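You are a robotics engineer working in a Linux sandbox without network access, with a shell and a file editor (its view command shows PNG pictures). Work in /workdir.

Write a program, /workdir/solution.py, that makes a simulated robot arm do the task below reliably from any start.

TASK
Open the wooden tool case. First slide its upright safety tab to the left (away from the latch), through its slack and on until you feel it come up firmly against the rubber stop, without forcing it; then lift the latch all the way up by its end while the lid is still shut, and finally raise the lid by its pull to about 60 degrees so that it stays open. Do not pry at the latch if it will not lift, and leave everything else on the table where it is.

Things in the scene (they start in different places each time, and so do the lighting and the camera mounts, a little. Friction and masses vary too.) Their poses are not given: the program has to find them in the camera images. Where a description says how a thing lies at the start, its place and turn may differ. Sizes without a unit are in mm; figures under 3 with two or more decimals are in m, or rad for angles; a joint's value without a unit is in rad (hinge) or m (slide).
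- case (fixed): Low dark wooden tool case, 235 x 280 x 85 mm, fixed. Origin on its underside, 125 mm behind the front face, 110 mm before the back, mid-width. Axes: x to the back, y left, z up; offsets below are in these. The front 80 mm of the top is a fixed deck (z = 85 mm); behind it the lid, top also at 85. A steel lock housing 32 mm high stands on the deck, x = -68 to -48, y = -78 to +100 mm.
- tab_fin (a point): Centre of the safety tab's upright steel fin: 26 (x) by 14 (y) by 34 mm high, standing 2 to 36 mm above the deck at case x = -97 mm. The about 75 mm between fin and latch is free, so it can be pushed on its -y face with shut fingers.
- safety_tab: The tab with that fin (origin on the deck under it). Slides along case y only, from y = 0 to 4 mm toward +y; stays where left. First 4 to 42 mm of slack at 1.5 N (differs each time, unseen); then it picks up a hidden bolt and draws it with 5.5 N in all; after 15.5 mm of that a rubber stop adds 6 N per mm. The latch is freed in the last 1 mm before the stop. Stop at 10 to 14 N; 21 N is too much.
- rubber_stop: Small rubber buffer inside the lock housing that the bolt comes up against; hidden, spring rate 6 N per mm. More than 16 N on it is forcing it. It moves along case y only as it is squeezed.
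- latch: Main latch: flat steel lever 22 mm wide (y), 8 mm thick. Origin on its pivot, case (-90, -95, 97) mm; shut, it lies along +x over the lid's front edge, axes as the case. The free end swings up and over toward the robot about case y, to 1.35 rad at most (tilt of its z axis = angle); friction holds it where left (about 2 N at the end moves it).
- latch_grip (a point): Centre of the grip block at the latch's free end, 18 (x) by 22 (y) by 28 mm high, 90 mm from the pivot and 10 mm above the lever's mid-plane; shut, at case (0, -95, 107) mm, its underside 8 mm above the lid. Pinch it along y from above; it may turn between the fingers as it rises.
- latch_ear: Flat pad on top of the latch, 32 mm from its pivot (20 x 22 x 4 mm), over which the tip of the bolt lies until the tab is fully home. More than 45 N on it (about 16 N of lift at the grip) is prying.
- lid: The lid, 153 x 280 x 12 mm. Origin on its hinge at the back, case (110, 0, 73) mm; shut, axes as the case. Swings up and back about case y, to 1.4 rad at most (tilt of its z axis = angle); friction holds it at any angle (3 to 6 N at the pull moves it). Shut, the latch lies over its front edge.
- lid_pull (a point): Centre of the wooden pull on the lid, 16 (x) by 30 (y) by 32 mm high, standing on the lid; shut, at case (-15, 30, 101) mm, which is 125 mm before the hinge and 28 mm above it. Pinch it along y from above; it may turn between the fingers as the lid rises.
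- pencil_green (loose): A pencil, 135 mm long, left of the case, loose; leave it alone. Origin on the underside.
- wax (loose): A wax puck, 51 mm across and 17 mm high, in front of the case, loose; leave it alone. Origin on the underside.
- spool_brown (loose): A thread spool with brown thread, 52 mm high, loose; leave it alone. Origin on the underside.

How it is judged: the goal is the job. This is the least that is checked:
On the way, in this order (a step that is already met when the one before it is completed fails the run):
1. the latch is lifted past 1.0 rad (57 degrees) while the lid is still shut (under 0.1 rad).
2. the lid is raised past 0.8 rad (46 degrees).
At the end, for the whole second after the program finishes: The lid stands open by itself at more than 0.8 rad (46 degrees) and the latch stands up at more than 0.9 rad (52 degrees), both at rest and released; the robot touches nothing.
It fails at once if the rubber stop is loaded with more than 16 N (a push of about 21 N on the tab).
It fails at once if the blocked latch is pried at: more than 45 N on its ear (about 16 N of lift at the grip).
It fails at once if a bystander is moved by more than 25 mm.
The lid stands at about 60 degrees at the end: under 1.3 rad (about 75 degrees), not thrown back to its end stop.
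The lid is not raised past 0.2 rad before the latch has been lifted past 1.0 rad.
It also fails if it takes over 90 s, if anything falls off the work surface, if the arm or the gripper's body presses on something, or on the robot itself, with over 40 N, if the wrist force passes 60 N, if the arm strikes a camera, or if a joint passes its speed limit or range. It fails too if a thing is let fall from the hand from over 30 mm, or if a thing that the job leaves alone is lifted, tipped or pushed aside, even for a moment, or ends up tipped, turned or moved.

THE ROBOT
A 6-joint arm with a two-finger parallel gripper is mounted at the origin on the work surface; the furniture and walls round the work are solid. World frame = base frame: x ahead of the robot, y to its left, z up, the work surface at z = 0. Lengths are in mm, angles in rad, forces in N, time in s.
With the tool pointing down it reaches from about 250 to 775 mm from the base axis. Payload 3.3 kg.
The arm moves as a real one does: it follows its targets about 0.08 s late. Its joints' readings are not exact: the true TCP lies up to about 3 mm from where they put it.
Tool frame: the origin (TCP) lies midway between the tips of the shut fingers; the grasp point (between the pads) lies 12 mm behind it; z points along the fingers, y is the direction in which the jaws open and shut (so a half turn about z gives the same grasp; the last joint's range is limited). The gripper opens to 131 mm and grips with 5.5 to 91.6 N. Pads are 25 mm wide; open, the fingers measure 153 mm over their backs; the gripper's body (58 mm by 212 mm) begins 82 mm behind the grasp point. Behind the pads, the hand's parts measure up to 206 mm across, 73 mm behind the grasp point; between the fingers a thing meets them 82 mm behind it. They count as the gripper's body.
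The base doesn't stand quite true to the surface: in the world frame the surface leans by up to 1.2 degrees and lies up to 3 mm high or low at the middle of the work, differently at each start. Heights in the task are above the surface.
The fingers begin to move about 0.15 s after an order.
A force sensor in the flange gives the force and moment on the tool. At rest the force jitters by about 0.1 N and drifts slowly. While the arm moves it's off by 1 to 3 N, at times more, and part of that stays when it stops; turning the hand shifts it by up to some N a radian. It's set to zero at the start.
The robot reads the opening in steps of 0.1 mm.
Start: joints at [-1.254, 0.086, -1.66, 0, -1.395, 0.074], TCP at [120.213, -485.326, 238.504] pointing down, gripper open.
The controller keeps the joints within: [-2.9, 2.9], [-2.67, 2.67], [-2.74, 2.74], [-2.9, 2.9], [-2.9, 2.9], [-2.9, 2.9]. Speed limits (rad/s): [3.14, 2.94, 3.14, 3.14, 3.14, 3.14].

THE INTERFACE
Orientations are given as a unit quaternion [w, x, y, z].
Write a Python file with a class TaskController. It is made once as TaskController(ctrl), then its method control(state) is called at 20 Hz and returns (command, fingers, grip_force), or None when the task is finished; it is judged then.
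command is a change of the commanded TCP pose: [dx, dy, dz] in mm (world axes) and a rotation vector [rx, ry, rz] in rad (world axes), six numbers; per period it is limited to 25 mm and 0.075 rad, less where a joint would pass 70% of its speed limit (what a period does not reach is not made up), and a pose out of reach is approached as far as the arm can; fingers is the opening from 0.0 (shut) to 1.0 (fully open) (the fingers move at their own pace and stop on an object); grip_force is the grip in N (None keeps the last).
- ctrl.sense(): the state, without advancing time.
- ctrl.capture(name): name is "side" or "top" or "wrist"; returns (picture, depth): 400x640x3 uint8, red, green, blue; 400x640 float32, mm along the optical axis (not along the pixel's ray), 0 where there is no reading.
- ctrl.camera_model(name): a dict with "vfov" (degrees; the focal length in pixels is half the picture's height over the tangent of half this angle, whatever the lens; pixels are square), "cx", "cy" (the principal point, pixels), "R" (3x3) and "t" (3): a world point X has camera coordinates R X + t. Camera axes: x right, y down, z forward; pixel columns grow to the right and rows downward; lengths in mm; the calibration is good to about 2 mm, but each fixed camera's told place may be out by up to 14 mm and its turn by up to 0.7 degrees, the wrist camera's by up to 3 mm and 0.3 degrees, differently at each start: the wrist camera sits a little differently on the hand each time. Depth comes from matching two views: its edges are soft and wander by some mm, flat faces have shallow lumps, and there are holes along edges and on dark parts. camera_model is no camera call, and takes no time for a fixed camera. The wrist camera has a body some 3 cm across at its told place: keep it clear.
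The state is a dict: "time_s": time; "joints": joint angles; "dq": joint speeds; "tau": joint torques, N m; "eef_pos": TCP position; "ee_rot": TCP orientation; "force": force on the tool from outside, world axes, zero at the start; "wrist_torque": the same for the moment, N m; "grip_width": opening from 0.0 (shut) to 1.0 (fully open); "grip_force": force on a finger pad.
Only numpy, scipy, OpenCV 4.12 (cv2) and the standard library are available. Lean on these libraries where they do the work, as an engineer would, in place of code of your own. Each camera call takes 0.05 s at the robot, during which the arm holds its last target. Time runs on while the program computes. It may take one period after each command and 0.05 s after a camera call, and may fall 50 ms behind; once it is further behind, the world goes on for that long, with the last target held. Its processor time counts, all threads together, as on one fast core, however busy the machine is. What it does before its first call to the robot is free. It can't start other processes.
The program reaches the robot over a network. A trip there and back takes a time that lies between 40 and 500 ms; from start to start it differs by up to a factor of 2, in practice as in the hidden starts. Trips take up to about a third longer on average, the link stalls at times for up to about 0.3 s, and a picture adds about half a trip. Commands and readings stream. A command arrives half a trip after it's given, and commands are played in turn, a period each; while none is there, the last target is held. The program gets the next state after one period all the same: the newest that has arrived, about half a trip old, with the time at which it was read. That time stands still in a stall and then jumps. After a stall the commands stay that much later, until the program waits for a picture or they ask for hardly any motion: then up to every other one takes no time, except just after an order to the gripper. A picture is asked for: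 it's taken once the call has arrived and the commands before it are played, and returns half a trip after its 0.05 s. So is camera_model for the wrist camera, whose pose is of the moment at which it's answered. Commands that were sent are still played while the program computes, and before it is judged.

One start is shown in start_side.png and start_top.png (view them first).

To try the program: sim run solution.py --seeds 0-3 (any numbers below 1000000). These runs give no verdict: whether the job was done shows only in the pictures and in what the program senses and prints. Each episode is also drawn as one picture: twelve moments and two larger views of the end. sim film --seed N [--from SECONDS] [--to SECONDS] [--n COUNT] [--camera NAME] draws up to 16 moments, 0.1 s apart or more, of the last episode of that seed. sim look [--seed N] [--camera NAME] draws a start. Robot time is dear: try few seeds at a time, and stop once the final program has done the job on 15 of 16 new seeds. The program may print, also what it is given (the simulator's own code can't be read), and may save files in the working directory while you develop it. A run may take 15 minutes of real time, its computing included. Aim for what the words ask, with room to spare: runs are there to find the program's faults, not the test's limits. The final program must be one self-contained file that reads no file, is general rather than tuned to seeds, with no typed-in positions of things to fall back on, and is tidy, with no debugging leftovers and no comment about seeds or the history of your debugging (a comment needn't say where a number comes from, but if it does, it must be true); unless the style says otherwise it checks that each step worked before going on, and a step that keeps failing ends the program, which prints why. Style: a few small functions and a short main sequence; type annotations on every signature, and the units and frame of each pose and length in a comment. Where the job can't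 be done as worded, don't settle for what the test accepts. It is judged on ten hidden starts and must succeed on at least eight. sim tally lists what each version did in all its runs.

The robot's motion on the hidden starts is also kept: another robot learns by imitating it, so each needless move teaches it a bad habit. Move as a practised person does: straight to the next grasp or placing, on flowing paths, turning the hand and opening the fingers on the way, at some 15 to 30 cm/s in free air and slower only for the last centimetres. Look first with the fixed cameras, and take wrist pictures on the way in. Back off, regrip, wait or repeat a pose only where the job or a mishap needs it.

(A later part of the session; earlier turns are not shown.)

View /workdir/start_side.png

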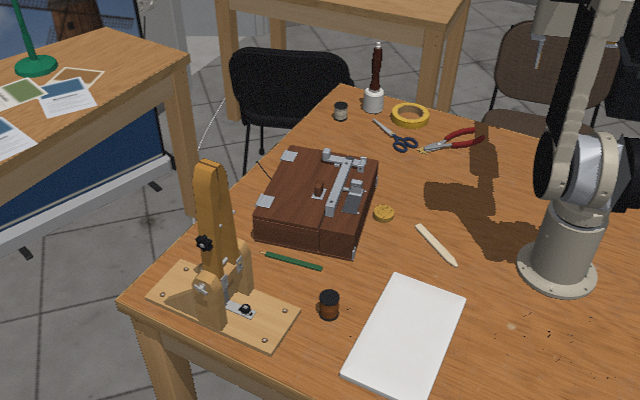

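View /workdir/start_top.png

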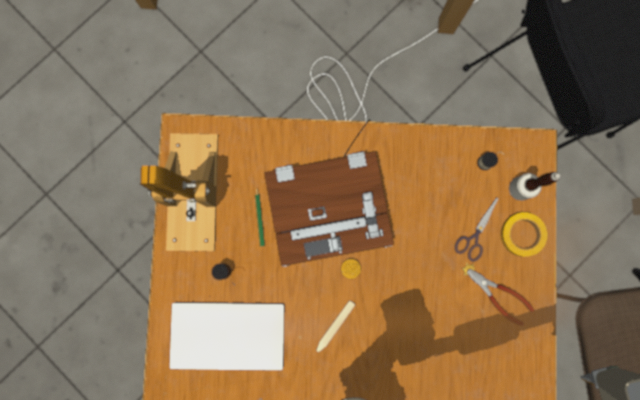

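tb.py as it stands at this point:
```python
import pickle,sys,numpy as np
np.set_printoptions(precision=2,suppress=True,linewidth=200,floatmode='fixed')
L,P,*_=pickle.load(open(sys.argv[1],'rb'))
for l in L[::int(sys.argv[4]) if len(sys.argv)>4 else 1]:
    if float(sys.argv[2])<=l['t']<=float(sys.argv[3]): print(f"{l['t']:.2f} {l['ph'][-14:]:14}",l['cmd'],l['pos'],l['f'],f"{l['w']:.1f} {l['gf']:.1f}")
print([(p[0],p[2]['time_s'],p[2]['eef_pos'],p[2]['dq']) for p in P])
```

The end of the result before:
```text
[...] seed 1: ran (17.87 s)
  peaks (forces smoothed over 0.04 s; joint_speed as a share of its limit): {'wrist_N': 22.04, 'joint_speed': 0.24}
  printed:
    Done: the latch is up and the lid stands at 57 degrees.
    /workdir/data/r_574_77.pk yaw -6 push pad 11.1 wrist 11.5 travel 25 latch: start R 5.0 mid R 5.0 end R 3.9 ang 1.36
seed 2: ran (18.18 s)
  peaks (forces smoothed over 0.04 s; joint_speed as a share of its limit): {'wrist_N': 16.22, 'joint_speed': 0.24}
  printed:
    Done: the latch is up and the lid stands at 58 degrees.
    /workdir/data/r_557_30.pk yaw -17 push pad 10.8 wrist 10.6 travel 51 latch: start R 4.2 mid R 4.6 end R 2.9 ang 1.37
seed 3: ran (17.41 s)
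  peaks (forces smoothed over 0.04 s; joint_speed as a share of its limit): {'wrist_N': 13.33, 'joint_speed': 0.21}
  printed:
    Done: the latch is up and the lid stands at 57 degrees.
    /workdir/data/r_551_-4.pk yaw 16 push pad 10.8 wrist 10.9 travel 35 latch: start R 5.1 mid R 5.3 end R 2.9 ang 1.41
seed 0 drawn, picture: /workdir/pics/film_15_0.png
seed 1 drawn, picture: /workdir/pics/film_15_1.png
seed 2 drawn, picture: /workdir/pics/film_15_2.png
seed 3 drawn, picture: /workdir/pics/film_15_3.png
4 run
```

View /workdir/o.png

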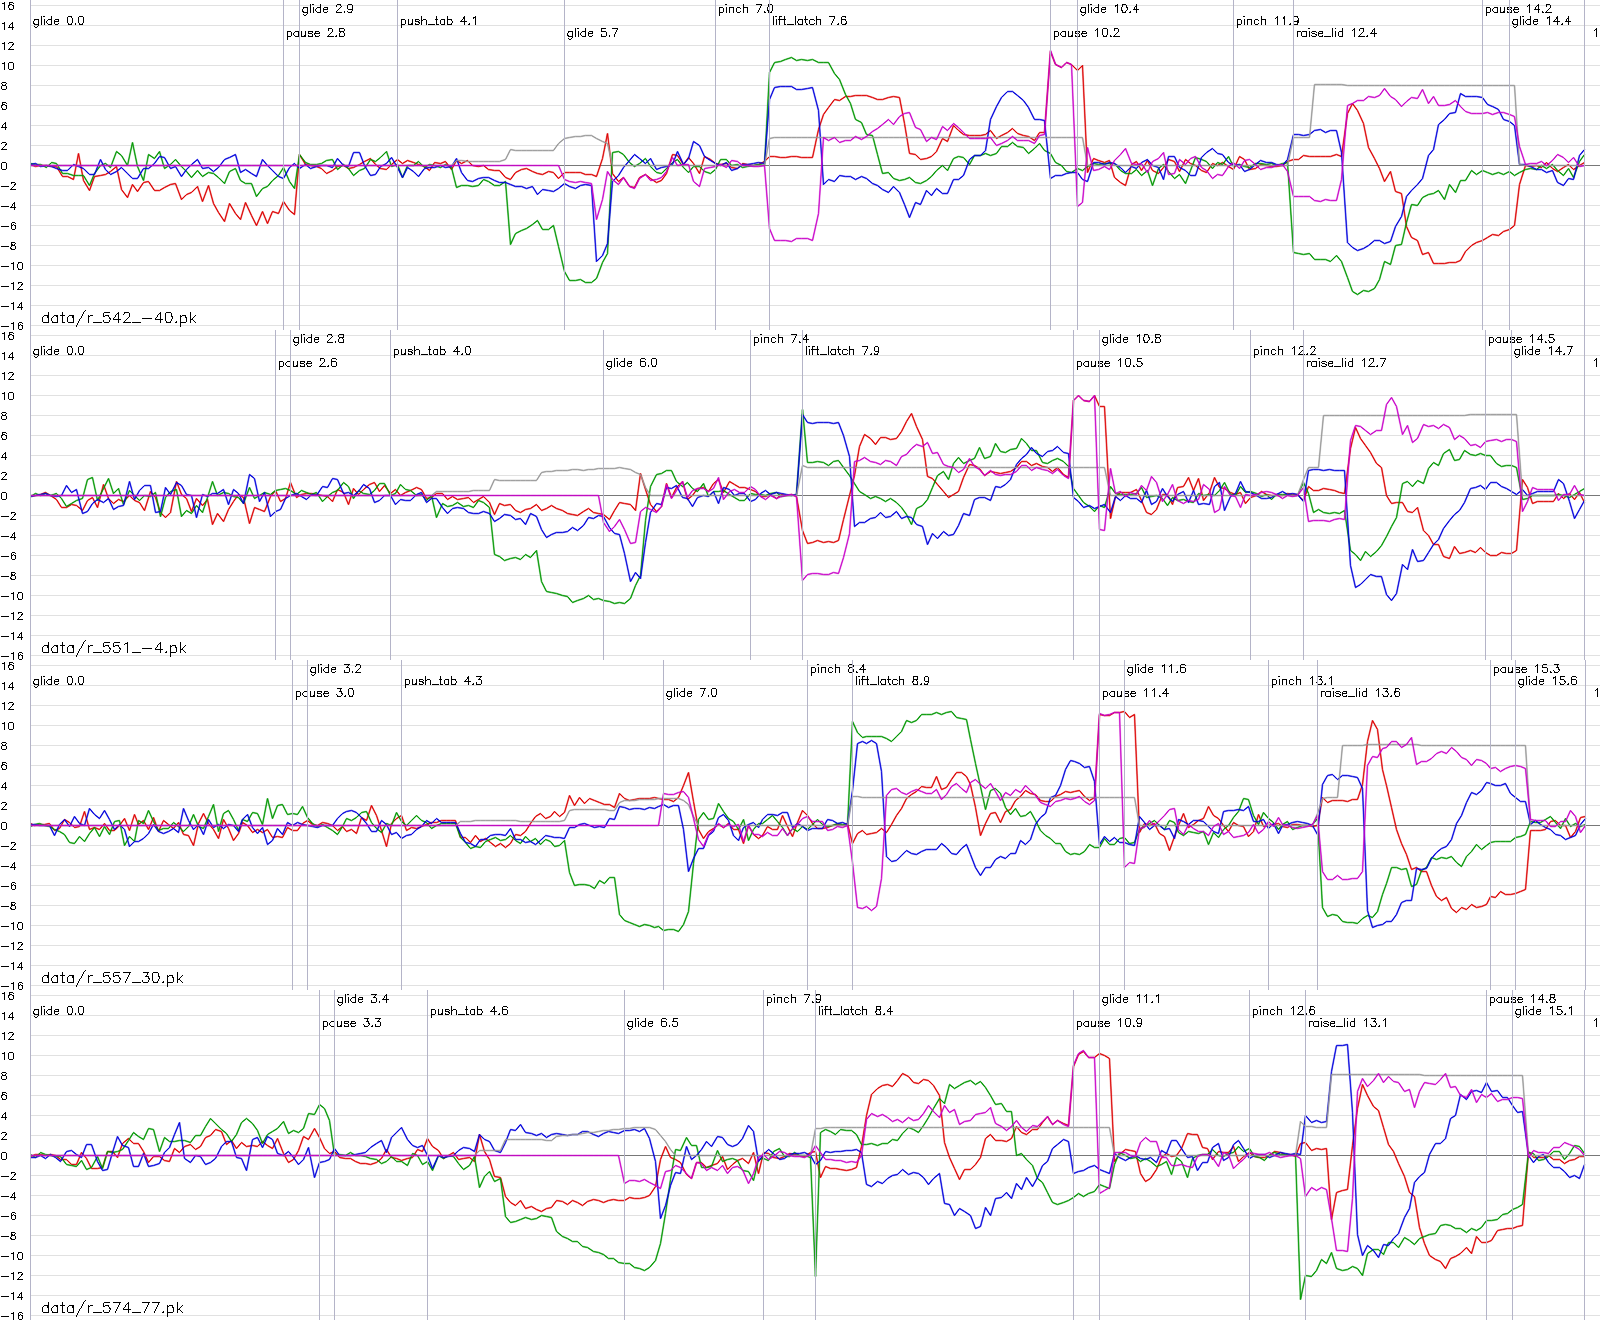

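```bash
cd /workdir; python3 - <<'E'
import pickle,glob,numpy as np
from scipy.spatial.transform import Rotation as Ro
np.set_printoptions(precision=1,suppress=True,linewidth=200,floatmode='fixed')
for f in sorted(glob.glob('data/r_*')):
    L,P,o,q=pickle.load(open(f,'rb')); R=Ro.from_quat(q); o0=[l['o'] for l in L if l['ph']=='push_tab'][0]
    print(f); 
    for i,l in enumerate(L):
        if l['ph'].endswith('pinch') and not L[i+1]['ph'].endswith('pinch'):
            for j in (i-4,i-2,i-1,i,i+1,i+2,i+4,i+10,i+20,i+35):
                m=L[j]; d=R.inv().apply(m['o']-o0); print(j-i,m['cmd']+d,m['pos']+d,m['f'],round(m['w'],1),round(m['gf'],1),np.array(m['feel'])*[57.3,1,1])
            print()
    for l in L:
        if l['ph']=='lift_latch/glide' and 112<l['pos'][2]<130: print('  a',l['pos'],round(l['w']))
        if l['ph']=='raise_lid/glide' and l['t']<14 and l['pos'][2]<130 and l['pos'][2]>108: print('  b',l['pos'],round(l['w']))
E
python3 tb.py data/r_542_-40.pk 4 6.4;  sim film --seed 0 --from 5.5 --to 16 --n 16 --camera wrist
```

```text
data/r_542_-40.pk
-4 [ -0.0 -95.0  98.0] [  0.4 -93.7  99.7] [ 0.1 -0.2  0.0] 46.1 0.0 [ 1.0 -0.0  0.0]
-2 [ -0.0 -95.0  98.0] [  0.5 -94.1  99.7] [-0.1 -0.0  0.2] 44.3 0.0 [ 1.0 -0.2  0.0]
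-1 [ -0.0 -95.0  98.0] [  0.6 -94.2  99.7] [0.1 0.0 0.2] 38.1 0.0 [ 1.0 -0.2  0.0]
0 [ -0.0 -95.0  98.0] [  0.5 -94.4  99.7] [ 0.4 -0.0  0.1] 26.2 0.0 [ 1.0 -0.1  0.0]
1 [ -0.1 -94.9  98.9] [  0.5 -94.3  99.5] [0.8 9.3 6.6] 22.1 5.3 [ 0.9 -6.4  0.0]
2 [ -0.2 -94.8  99.8] [  0.5 -94.3  99.5] [ 0.9 10.3  7.8] 22.1 5.4 [ 0.9 -7.6  0.0]
4 [ -0.5 -94.6 101.5] [  0.5 -94.3  99.5] [ 0.7 10.5  7.8] 22.0 5.5 [ 0.9 -7.6  0.1]
10 [ -1.5 -94.0 106.9] [  0.5 -94.3  99.6] [ 3.5 10.3  5.5] 22.0 5.5 [ 0.9 -4.8  0.2]
20 [ -6.9 -93.3 123.9] [ -1.5 -93.9 106.0] [ 6.7  2.9 -1.8] 22.0 5.5 [5.2 3.3 0.8]
35 [-74.9 -93.4 175.7] [-44.3 -93.4 166.9] [ 4.0  0.7 -1.4] 22.0 5.5 [52.6  4.1  1.1]

-4 [-15.0  31.8  96.0] [-14.9  30.1  96.9] [-0.1  0.0  0.2] 56.0 0.0 [ 0.4 -0.2  0.0]
-2 [-15.0  31.8  96.0] [-14.7  30.7  96.8] [-0.2 -0.0  0.1] 48.1 0.0 [ 0.4 -0.0  0.0]
-1 [-15.0  31.8  96.0] [-14.6  30.9  96.8] [-0.1  0.2 -0.0] 41.5 0.0 [0.4 0.1 0.0]
0 [-15.0  31.8  96.0] [-14.6  31.0  96.8] [0.3 0.3 0.6] 34.4 0.0 [ 0.4 -0.6  0.0]
1 [-15.0  31.7  96.2] [-14.6  30.6  96.8] [ 0.5 -8.8  3.1] 29.9 5.5 [ 0.4 -3.1  0.0]
2 [-14.8  31.6  96.7] [-14.6  30.7  96.8] [ 0.6 -8.8  3.1] 29.9 5.5 [ 0.4 -3.1  0.0]
4 [-14.1  31.4  99.1] [-14.6  30.6  96.8] [ 0.9 -8.8  3.1] 29.9 5.5 [ 0.4 -3.2  0.0]
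10 [ -6.8  30.9 117.6] [-14.6  30.6  96.8] [ 0.9 -9.7  1.3] 29.9 16.0 [ 0.4 -1.5  0.0]
20 [ 31.4  29.7 163.7] [  2.1  31.1 134.1] [-2.6 -8.0 -6.1] 29.9 16.0 [18.5  6.5 -0.5]
35 [ 77.7  29.3 187.3] [ 67.5  32.0 183.4] [-7.8 -0.9  6.9] 29.8 16.0 [55.2  5.1  0.6]

  a [-96.7  17.3 116.6] 1
  a [-92.3  12.5 126.3] 1
  a [ -2.1 -89.1 125.4] 46
  b [-14.5  24.1 126.9] 56
data/r_551_-4.pk
-4 [ -0.0 -95.0  98.0] [  1.0 -94.7 100.7] [-0.3  0.2  0.3] 46.1 0.0 [ 1.6 -0.3  0.0]
-2 [  0.0 -95.0  98.0] [  0.6 -95.0  99.9] [-0.1 -0.0  0.0] 45.2 0.0 [ 1.1 -0.0  0.0]
-1 [  0.0 -95.0  98.0] [  0.5 -95.1  99.8] [ 0.0 -0.0 -0.1] 38.1 0.0 [1.0 0.1 0.0]
0 [  0.0 -95.0  98.0] [  0.5 -95.2  99.7] [-0.1  0.1  0.1] 33.2 0.0 [ 1.0 -0.1  0.0]
1 [ -0.2 -94.9  98.9] [  0.5 -94.6  99.4] [-3.6  8.5  8.1] 22.0 5.8 [ 0.8 -8.5 -0.0]
2 [ -0.3 -94.9  99.7] [  0.5 -94.4  99.3] [-4.9  3.2  7.3] 22.0 5.5 [ 0.7 -7.9 -0.1]
4 [ -0.7 -94.8 101.5] [  0.5 -94.4  99.3] [-4.6  3.3  7.2] 22.0 5.5 [ 0.7 -7.9 -0.1]
10 [ -2.0 -94.6 106.7] [  0.5 -94.4  99.3] [-0.1  1.9  3.9] 22.0 5.5 [ 0.8 -3.8 -0.3]
20 [-12.0 -94.7 132.1] [ -1.9 -94.2 108.0] [ 6.3 -1.3 -2.4] 22.0 5.5 [6.4 3.9 0.2]
35 [-78.6 -94.5 175.5] [-53.8 -94.4 170.1] [ 2.6  4.8 -0.3] 21.9 5.5 [58.8  2.5  0.3]

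-4 [-15.0  31.2  96.0] [-15.2  30.2  96.8] [-0.1  0.0  0.0] 56.0 0.0 [0.3 0.0 0.0]
-2 [-15.0  31.2  96.0] [-14.8  30.4  96.8] [0.1 0.0 0.0] 55.1 0.0 [ 0.3 -0.0  0.0]
-1 [-15.0  31.2  96.0] [-14.7  30.5  96.8] [ 0.0 -0.0  0.1] 48.1 0.0 [ 0.4 -0.1  0.0]
0 [-15.0  31.2  96.0] [-14.7  30.6  96.7] [ 0.0 -0.1  0.0] 38.0 0.0 [ 0.3 -0.0  0.0]
1 [-15.0  31.3  96.2] [-14.8  30.7  96.6] [-0.5  1.2 -0.7] 30.7 3.2 [0.3 0.8 0.0]
2 [-14.8  31.3  96.7] [-14.8  30.2  96.6] [0.9 0.2 2.5] 29.9 5.5 [ 0.3 -2.6  0.0]
4 [-14.1  31.2  99.1] [-14.8  30.2  96.6] [ 0.5 -1.5  2.5] 29.9 5.5 [ 0.3 -2.6  0.0]
10 [ -6.8  31.1 117.6] [-14.8  30.2  96.6] [ 4.6 -5.6 -7.0] 29.8 16.0 [ 0.3  5.5 -0.0]
20 [ 31.5  30.6 163.6] [  3.3  30.7 136.6] [-0.8  1.1 -6.9] 29.8 16.0 [19.7  6.1 -0.6]
35 [ 78.0  31.1 186.1] [ 69.1  31.7 185.8] [-5.3  4.1  0.9] 29.8 16.0 [56.2  4.7 -0.7]

  a [-96.0  14.9 117.6] 1
  a [-92.2  10.5 126.0] 1
  a [ -2.4 -89.1 127.8] 46
  a [ -2.4 -89.1 127.8] 46
  b [-14.1  26.1 124.7] 56
data/r_557_30.pk
-4 [  0.0 -95.0  98.0] [ -0.3 -95.0  98.6] [-0.3 -0.1  0.5] 46.1 0.0 [ 0.4 -0.6  0.0]
-2 [  0.0 -95.0  98.0] [  0.0 -94.9  98.5] [0.0 0.1 0.1] 45.2 0.0 [ 0.3 -0.1  0.0]
-1 [  0.0 -95.0  98.0] [  0.1 -94.9  98.6] [-0.0  0.0  0.3] 38.1 0.0 [ 0.3 -0.3  0.0]
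0 [  0.0 -95.0  98.0] [  0.1 -94.9  98.5] [ 0.1 -0.0  0.0] 31.6 0.0 [ 0.3 -0.0  0.0]
1 [ -0.1 -94.9  98.9] [  0.2 -94.1  98.5] [-1.9 10.3  3.5] 23.8 5.7 [ 0.3 -3.7 -0.0]
2 [ -0.3 -94.8  99.8] [  0.1 -93.1  98.4] [-0.9  9.2  8.2] 22.0 5.6 [ 0.3 -8.2 -0.0]
4 [ -0.6 -94.6 101.5] [  0.1 -93.1  98.4] [-1.0  8.8  8.1] 22.0 5.5 [ 0.3 -8.2 -0.0]
10 [ -1.7 -94.1 106.8] [  0.0 -93.1  99.3] [ 0.9  8.9 -3.6] 22.0 5.5 [ 0.8  3.7 -0.0]
20 [ -9.4 -93.1 127.5] [ -1.8 -93.3 106.9] [ 3.7 11.2 -2.3] 22.4 5.5 [5.7 3.1 0.2]
35 [-77.1 -92.4 175.3] [-46.0 -93.0 166.4] [ 2.9  0.8 -1.6] 21.9 5.5 [53.4  3.3  0.3]

-4 [-15.0  32.4  96.0] [-15.0  31.7  96.5] [ 0.1 -0.4  0.2] 56.0 0.0 [ 0.2 -0.2  0.0]
-2 [-15.0  32.4  96.0] [-14.6  31.9  96.5] [-0.0 -0.1  0.3] 56.0 0.0 [ 0.3 -0.3  0.0]
-1 [-15.0  32.4  96.0] [-14.6  31.9  96.5] [-0.0 -0.0  0.2] 51.0 0.0 [ 0.3 -0.1  0.0]
0 [-15.0  32.4  96.0] [-14.6  32.0  96.5] [-0.1  0.1 -0.0] 43.3 0.0 [0.3 0.0 0.0]
1 [-15.0  32.4  96.2] [-14.5  32.0  96.5] [-0.1  0.7 -0.9] 30.7 2.3 [ 0.3  0.9 -0.0]
2 [-14.8  32.4  96.6] [-14.5  31.7  96.4] [ 2.8 -8.3  4.0] 30.1 5.2 [ 0.2 -4.6 -0.0]
4 [-14.1  32.2  99.1] [-14.5  31.7  96.5] [ 2.4 -9.0  5.0] 29.9 5.5 [ 0.2 -5.5 -0.0]
10 [ -6.7  31.6 117.5] [-14.5  31.6  96.5] [ 4.1 -9.4  3.7] 29.9 16.0 [ 0.2 -4.6 -0.1]
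20 [ 31.5  31.0 163.5] [ -0.1  31.8 131.6] [-4.5 -6.1 -7.6] 29.9 16.0 [17.0  8.8 -0.7]
35 [ 77.9  30.4 186.6] [ 67.4  32.6 185.5] [-7.9 -2.0  4.2] 29.9 16.0 [55.5  6.1 -0.2]

  a [-96.2  34.2 118.3] 1
  a [-92.7  29.5 126.7] 1
  a [  1.3 -92.6 120.7] 46
  b [-13.2  27.2 125.8] 56
data/r_574_77.pk
-4 [ -0.0 -95.0  98.0] [ -0.1 -93.7  99.2] [ 0.1 -0.1  0.1] 46.1 0.0 [ 0.8 -0.0  0.0]
-2 [ -0.0 -95.0  98.0] [  0.2 -94.1  99.2] [-0.1 -0.0  0.1] 46.1 0.0 [ 0.7 -0.1  0.0]
-1 [ -0.0 -95.0  98.0] [  0.3 -94.3  99.2] [-0.1 -0.0  0.3] 42.2 0.0 [ 0.7 -0.3  0.0]
0 [ -0.0 -95.0  98.0] [  0.3 -94.5  99.2] [ 0.3 -0.2 -0.0] 33.2 0.0 [0.7 0.0 0.0]
1 [ -0.1 -95.1  98.9] [  0.4 -95.2  99.2] [  0.4 -12.1  -0.9] 22.6 5.3 [0.7 1.0 0.0]
2 [ -0.3 -95.1  99.8] [  0.4 -96.0  99.2] [-2.2  2.2 -0.6] 22.1 5.4 [ 0.7  0.2 -0.0]
4 [ -0.6 -95.0 101.5] [  0.4 -96.0  99.2] [-1.4  2.4  0.3] 22.1 5.5 [ 0.7 -0.5 -0.0]
10 [ -1.8 -94.9 106.8] [  0.4 -95.9  99.2] [0.9 1.1 0.2] 22.1 5.5 [ 0.7 -0.1 -0.1]
20 [ -9.1 -94.8 127.7] [ -1.8 -95.9 107.1] [ 7.3  2.6 -1.8] 22.1 5.5 [5.8 3.5 0.5]
35 [-77.1 -93.9 175.4] [-45.1 -95.6 163.7] [ 2.0  5.9 -6.0] 22.0 5.5 [52.1  4.7  0.4]

-4 [-15.0  31.0  96.0] [-14.9  30.7  96.5] [0.2 0.0 0.2] 56.0 0.0 [ 0.2 -0.3  0.0]
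-2 [-15.0  31.0  96.0] [-14.8  30.8  96.5] [ 0.1 -0.1  0.0] 54.4 0.0 [ 0.2 -0.1  0.0]
-1 [-15.0  31.0  96.0] [-14.7  30.8  96.5] [-0.2  0.0  0.1] 46.6 0.0 [ 0.2 -0.1  0.0]
0 [-15.0  31.0  96.0] [-14.7  30.5  96.5] [  1.1 -14.4   0.0] 33.5 6.6 [ 0.3 -0.3  0.0]
1 [-15.0  30.9  96.2] [-14.7  30.3  96.4] [  1.2 -12.0   3.9] 33.0 5.6 [ 0.2 -4.1 -0.0]
2 [-14.8  30.8  96.7] [-14.7  30.2  96.4] [  0.5 -12.1   3.3] 33.0 5.6 [ 0.2 -3.3  0.0]
4 [-14.1  30.5  99.1] [-14.7  30.2  96.5] [  0.5 -10.4   3.2] 33.0 5.5 [ 0.2 -3.3  0.0]
10 [ -7.1  29.9 117.7] [-14.7  28.7  96.4] [  0.9 -11.1   4.2] 29.9 16.0 [ 0.2 -4.3  0.3]
20 [ 31.3  28.9 163.8] [ -0.1  28.9 131.5] [-2.1 -8.2 -6.2] 29.9 16.0 [17.0  6.4 -0.3]
35 [ 77.6  27.7 187.5] [ 64.4  29.3 182.9] [-8.8 -7.3  6.3] 29.9 16.0 [53.9  6.0  0.8]

  a [-94.9   4.1 119.2] 1
  a [-90.1  -0.8 129.3] 1
  a [ -3.1 -87.9 128.8] 46
  b [-13.3  26.6 129.1] 56
4.02 push_tab/glide [-97.00 -21.00  99.46] [-97.09 -32.19 127.98] [-0.49  1.39  0.19] 0.5 0.0
4.07 push_tab/glide [-97.00 -20.78  99.00] [-97.00 -29.55 119.45] [ 0.09 -0.13  0.76] 0.5 0.0
4.11 push_tab       [-97.00 -20.16  99.00] [-97.09 -27.53 113.29] [ 0.60  0.05 -0.28] 0.5 0.0
4.16 push_tab       [-97.00 -18.91  99.00] [-97.22 -25.35 107.34] [ 0.14 -1.23 -1.20] 0.5 0.0
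4.22 push_tab       [-97.00 -17.16  99.00] [-97.32 -23.29 102.54] [ 0.46 -0.02 -0.26] 0.5 0.0
4.27 push_tab       [-97.00 -15.41  99.00] [-97.31 -22.06 100.22] [ 0.22 -0.01 -0.63] 0.5 0.0
4.31 push_tab       [-97.00 -13.66  99.00] [-97.18 -21.49  99.39] [ 0.05  0.38 -1.17] 0.5 0.0
4.35 push_tab       [-97.00 -11.91  99.00] [-96.96 -21.17  99.26] [-0.13 -0.23 -0.33] 0.5 0.0
4.42 push_tab       [-97.00 -10.16  99.00] [-96.79 -20.44  99.21] [-0.54  0.07 -0.22] 0.5 0.0
4.46 push_tab       [-97.00  -8.41  99.00] [-96.68 -19.52  99.21] [ 0.21 -0.10 -0.25] 0.5 0.0
4.51 push_tab       [-97.00  -6.66  99.00] [-96.68 -17.93  99.06] [ 0.16 -0.27 -0.05] 0.5 0.0
4.57 push_tab       [-97.00  -4.91  99.00] [-96.88 -15.79  98.71] [ 0.31  0.05 -0.30] 0.5 0.0
4.62 push_tab       [-97.00  -3.16  99.00] [-97.15 -13.82  98.36] [-0.42 -0.24 -0.17] 0.5 0.0
4.67 push_tab       [-97.00  -1.41  99.00] [-97.26 -12.02  98.22] [ 0.45 -2.27  0.66] 0.5 0.9
4.71 push_tab       [-97.00   0.34  99.00] [-97.25 -10.55  98.29] [ 0.20 -2.05 -0.72] 0.5 0.8
4.76 push_tab       [-97.00   2.09  99.00] [-97.30  -8.79  98.39] [ 0.48 -2.04 -1.57] 0.5 0.8
4.81 push_tab       [-97.00   3.84  99.00] [-97.34  -7.03  98.54] [-0.07 -2.15 -1.63] 0.5 0.8
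4.87 push_tab       [-97.00   5.59  99.00] [-97.36  -4.96  98.72] [-0.11 -2.07 -1.37] 0.5 0.8
4.92 push_tab       [-97.00   7.34  99.00] [-97.34  -3.20  98.87] [-0.01 -1.45 -1.29] 0.5 0.8
4.97 push_tab       [-97.00   9.09  99.00] [-97.30  -1.45  99.01] [-0.45 -1.67 -1.27] 0.5 0.8
5.02 push_tab       [-97.00  10.84  99.00] [-97.27   0.31  99.11] [-0.54 -2.00 -1.54] 0.5 0.8
5.06 push_tab       [-97.00  12.59  99.00] [-97.23   1.77  99.18] [-0.55 -2.08 -1.72] 0.5 0.8
5.12 push_tab       [-97.00  14.34  99.00] [-97.19   3.83  99.26] [-1.29 -1.68 -1.72] 0.5 1.1
5.17 push_tab       [-97.00  16.09  99.00] [-97.23   5.36  99.26] [-1.43 -7.91 -1.99] 0.5 3.1
5.21 push_tab       [-97.00  17.84  99.00] [-97.26   6.73  99.24] [-0.74 -6.87 -2.18] 0.5 3.0
5.23 push_tab       [-97.00  19.46  99.00] [-97.27   7.58  99.24] [-0.46 -6.51 -2.10] 0.5 2.9
5.29 push_tab       [-97.00  20.64  99.00] [-97.30   9.56  99.22] [-0.37 -6.34 -2.35] 0.5 2.9
5.37 push_tab       [-97.00  21.33  99.00] [-97.31  12.14  99.19] [-0.62 -5.93 -2.19] 0.5 2.9
5.41 push_tab       [-97.00  21.46  99.00] [-97.33  13.59  99.18] [-0.89 -5.57 -2.94] 0.5 2.9
5.46 push_tab       [-97.00  21.59  99.00] [-97.34  15.34  99.18] [-0.98 -6.45 -2.42] 0.5 2.9
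5.51 push_tab       [-97.00  21.73  99.00] [-97.35  17.05  99.16] [-0.69 -6.41 -2.60] 0.5 2.9
5.57 push_tab       [-97.00  21.86  99.00] [-97.36  18.89  99.15] [-0.76 -6.08 -2.63] 0.5 2.8
5.62 push_tab       [-97.00  21.94  99.00] [-97.40  20.02  99.13] [-1.31 -8.18 -2.31] 0.5 4.4
5.67 ft_latch/glide [-97.00  21.84  99.51] [-97.42  20.55  99.13] [ -0.71 -10.65  -1.83] 0.5 5.4
5.71 ft_latch/glide [-96.98  21.51 101.02] [-97.43  20.66  99.12] [ -0.73 -11.53  -2.19] 0.5 5.6
5.77 ft_latch/glide [-96.87  20.79 104.03] [-97.43  20.69  99.12] [ -0.77 -11.56  -2.36] 0.5 5.6
5.82 ft_latch/glide [-96.52  19.52 108.49] [-97.43  20.70  99.13] [ -0.74 -11.49  -2.07] 0.5 5.7
5.87 ft_latch/glide [-95.67  17.44 114.26] [-97.43  20.75  99.13] [ -1.00 -11.78  -1.92] 0.5 5.8
5.90 ft_latch/glide [-93.97  14.22 121.09] [-97.44  20.76  99.12] [ -0.99 -11.77  -2.10] 0.5 5.8
5.97 ft_latch/glide [-91.03   9.57 128.37] [-97.42  20.80  99.30] [ -1.14 -11.30  -9.60] 0.5 5.3
6.02 ft_latch/glide [-86.76   3.57 135.13] [-97.34  20.82  99.94] [ 0.60 -9.72 -9.05] 0.5 4.8
6.04 ft_latch/glide [-81.45  -3.32 140.71] [-97.57  20.84 100.56] [ 3.12 -8.87 -7.83] 0.5 4.2
6.12 ft_latch/glide [-75.50 -10.65 144.97] [-98.67  20.49 105.34] [-0.90  1.24 -1.68] 0.5 0.0
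6.16 ft_latch/glide [-69.13 -18.20 148.08] [-98.34  19.46 110.28] [-1.70  1.32 -1.07] 0.5 0.0
6.20 ft_latch/glide [-62.50 -25.85 150.26] [-96.71  17.33 116.59] [-1.26  1.06 -0.30] 0.5 0.0
6.26 ft_latch/glide [-55.70 -33.53 151.68] [-92.31  12.55 126.27] [-2.13  0.22  0.45] 0.5 0.0
6.32 ft_latch/glide [-48.79 -41.21 152.48] [-86.21   5.95 136.06] [-2.27 -0.11  1.07] 2.1 0.0
6.37 ft_latch/glide [-41.84 -48.88 152.69] [-79.96  -0.77 143.43] [-1.21  0.10  0.68] 9.9 0.0
6.40 ft_latch/glide [-34.89 -56.54 152.14] [-75.57  -5.62 147.24] [-0.92  0.65  0.15] 16.6 0.0
[('top', 0.1917, array([ 120.19, -485.10,  238.08]), array([-0.00,  0.00,  0.00,  0.00,  0.00, -0.00])), ('wrist', 3.2167, array([438.52, -88.55, 199.68]), array([0.00, 0.00, 0.01, 0.00, 0.00, 0.00])), ('wrist', 15.4167, array([632.50, -18.47, 243.21]), array([ 0.00,  0.00,  0.00,  0.00, -0.00,  0.00])), ('side', 15.1083, array([630.37, -17.97, 229.01]), array([-0.01,  0.02,  0.31, -0.00, -0.27, -0.00]))]
picture: /workdir/pics/part_0_0.png
```

View /workdir/pics/part_0_0.png

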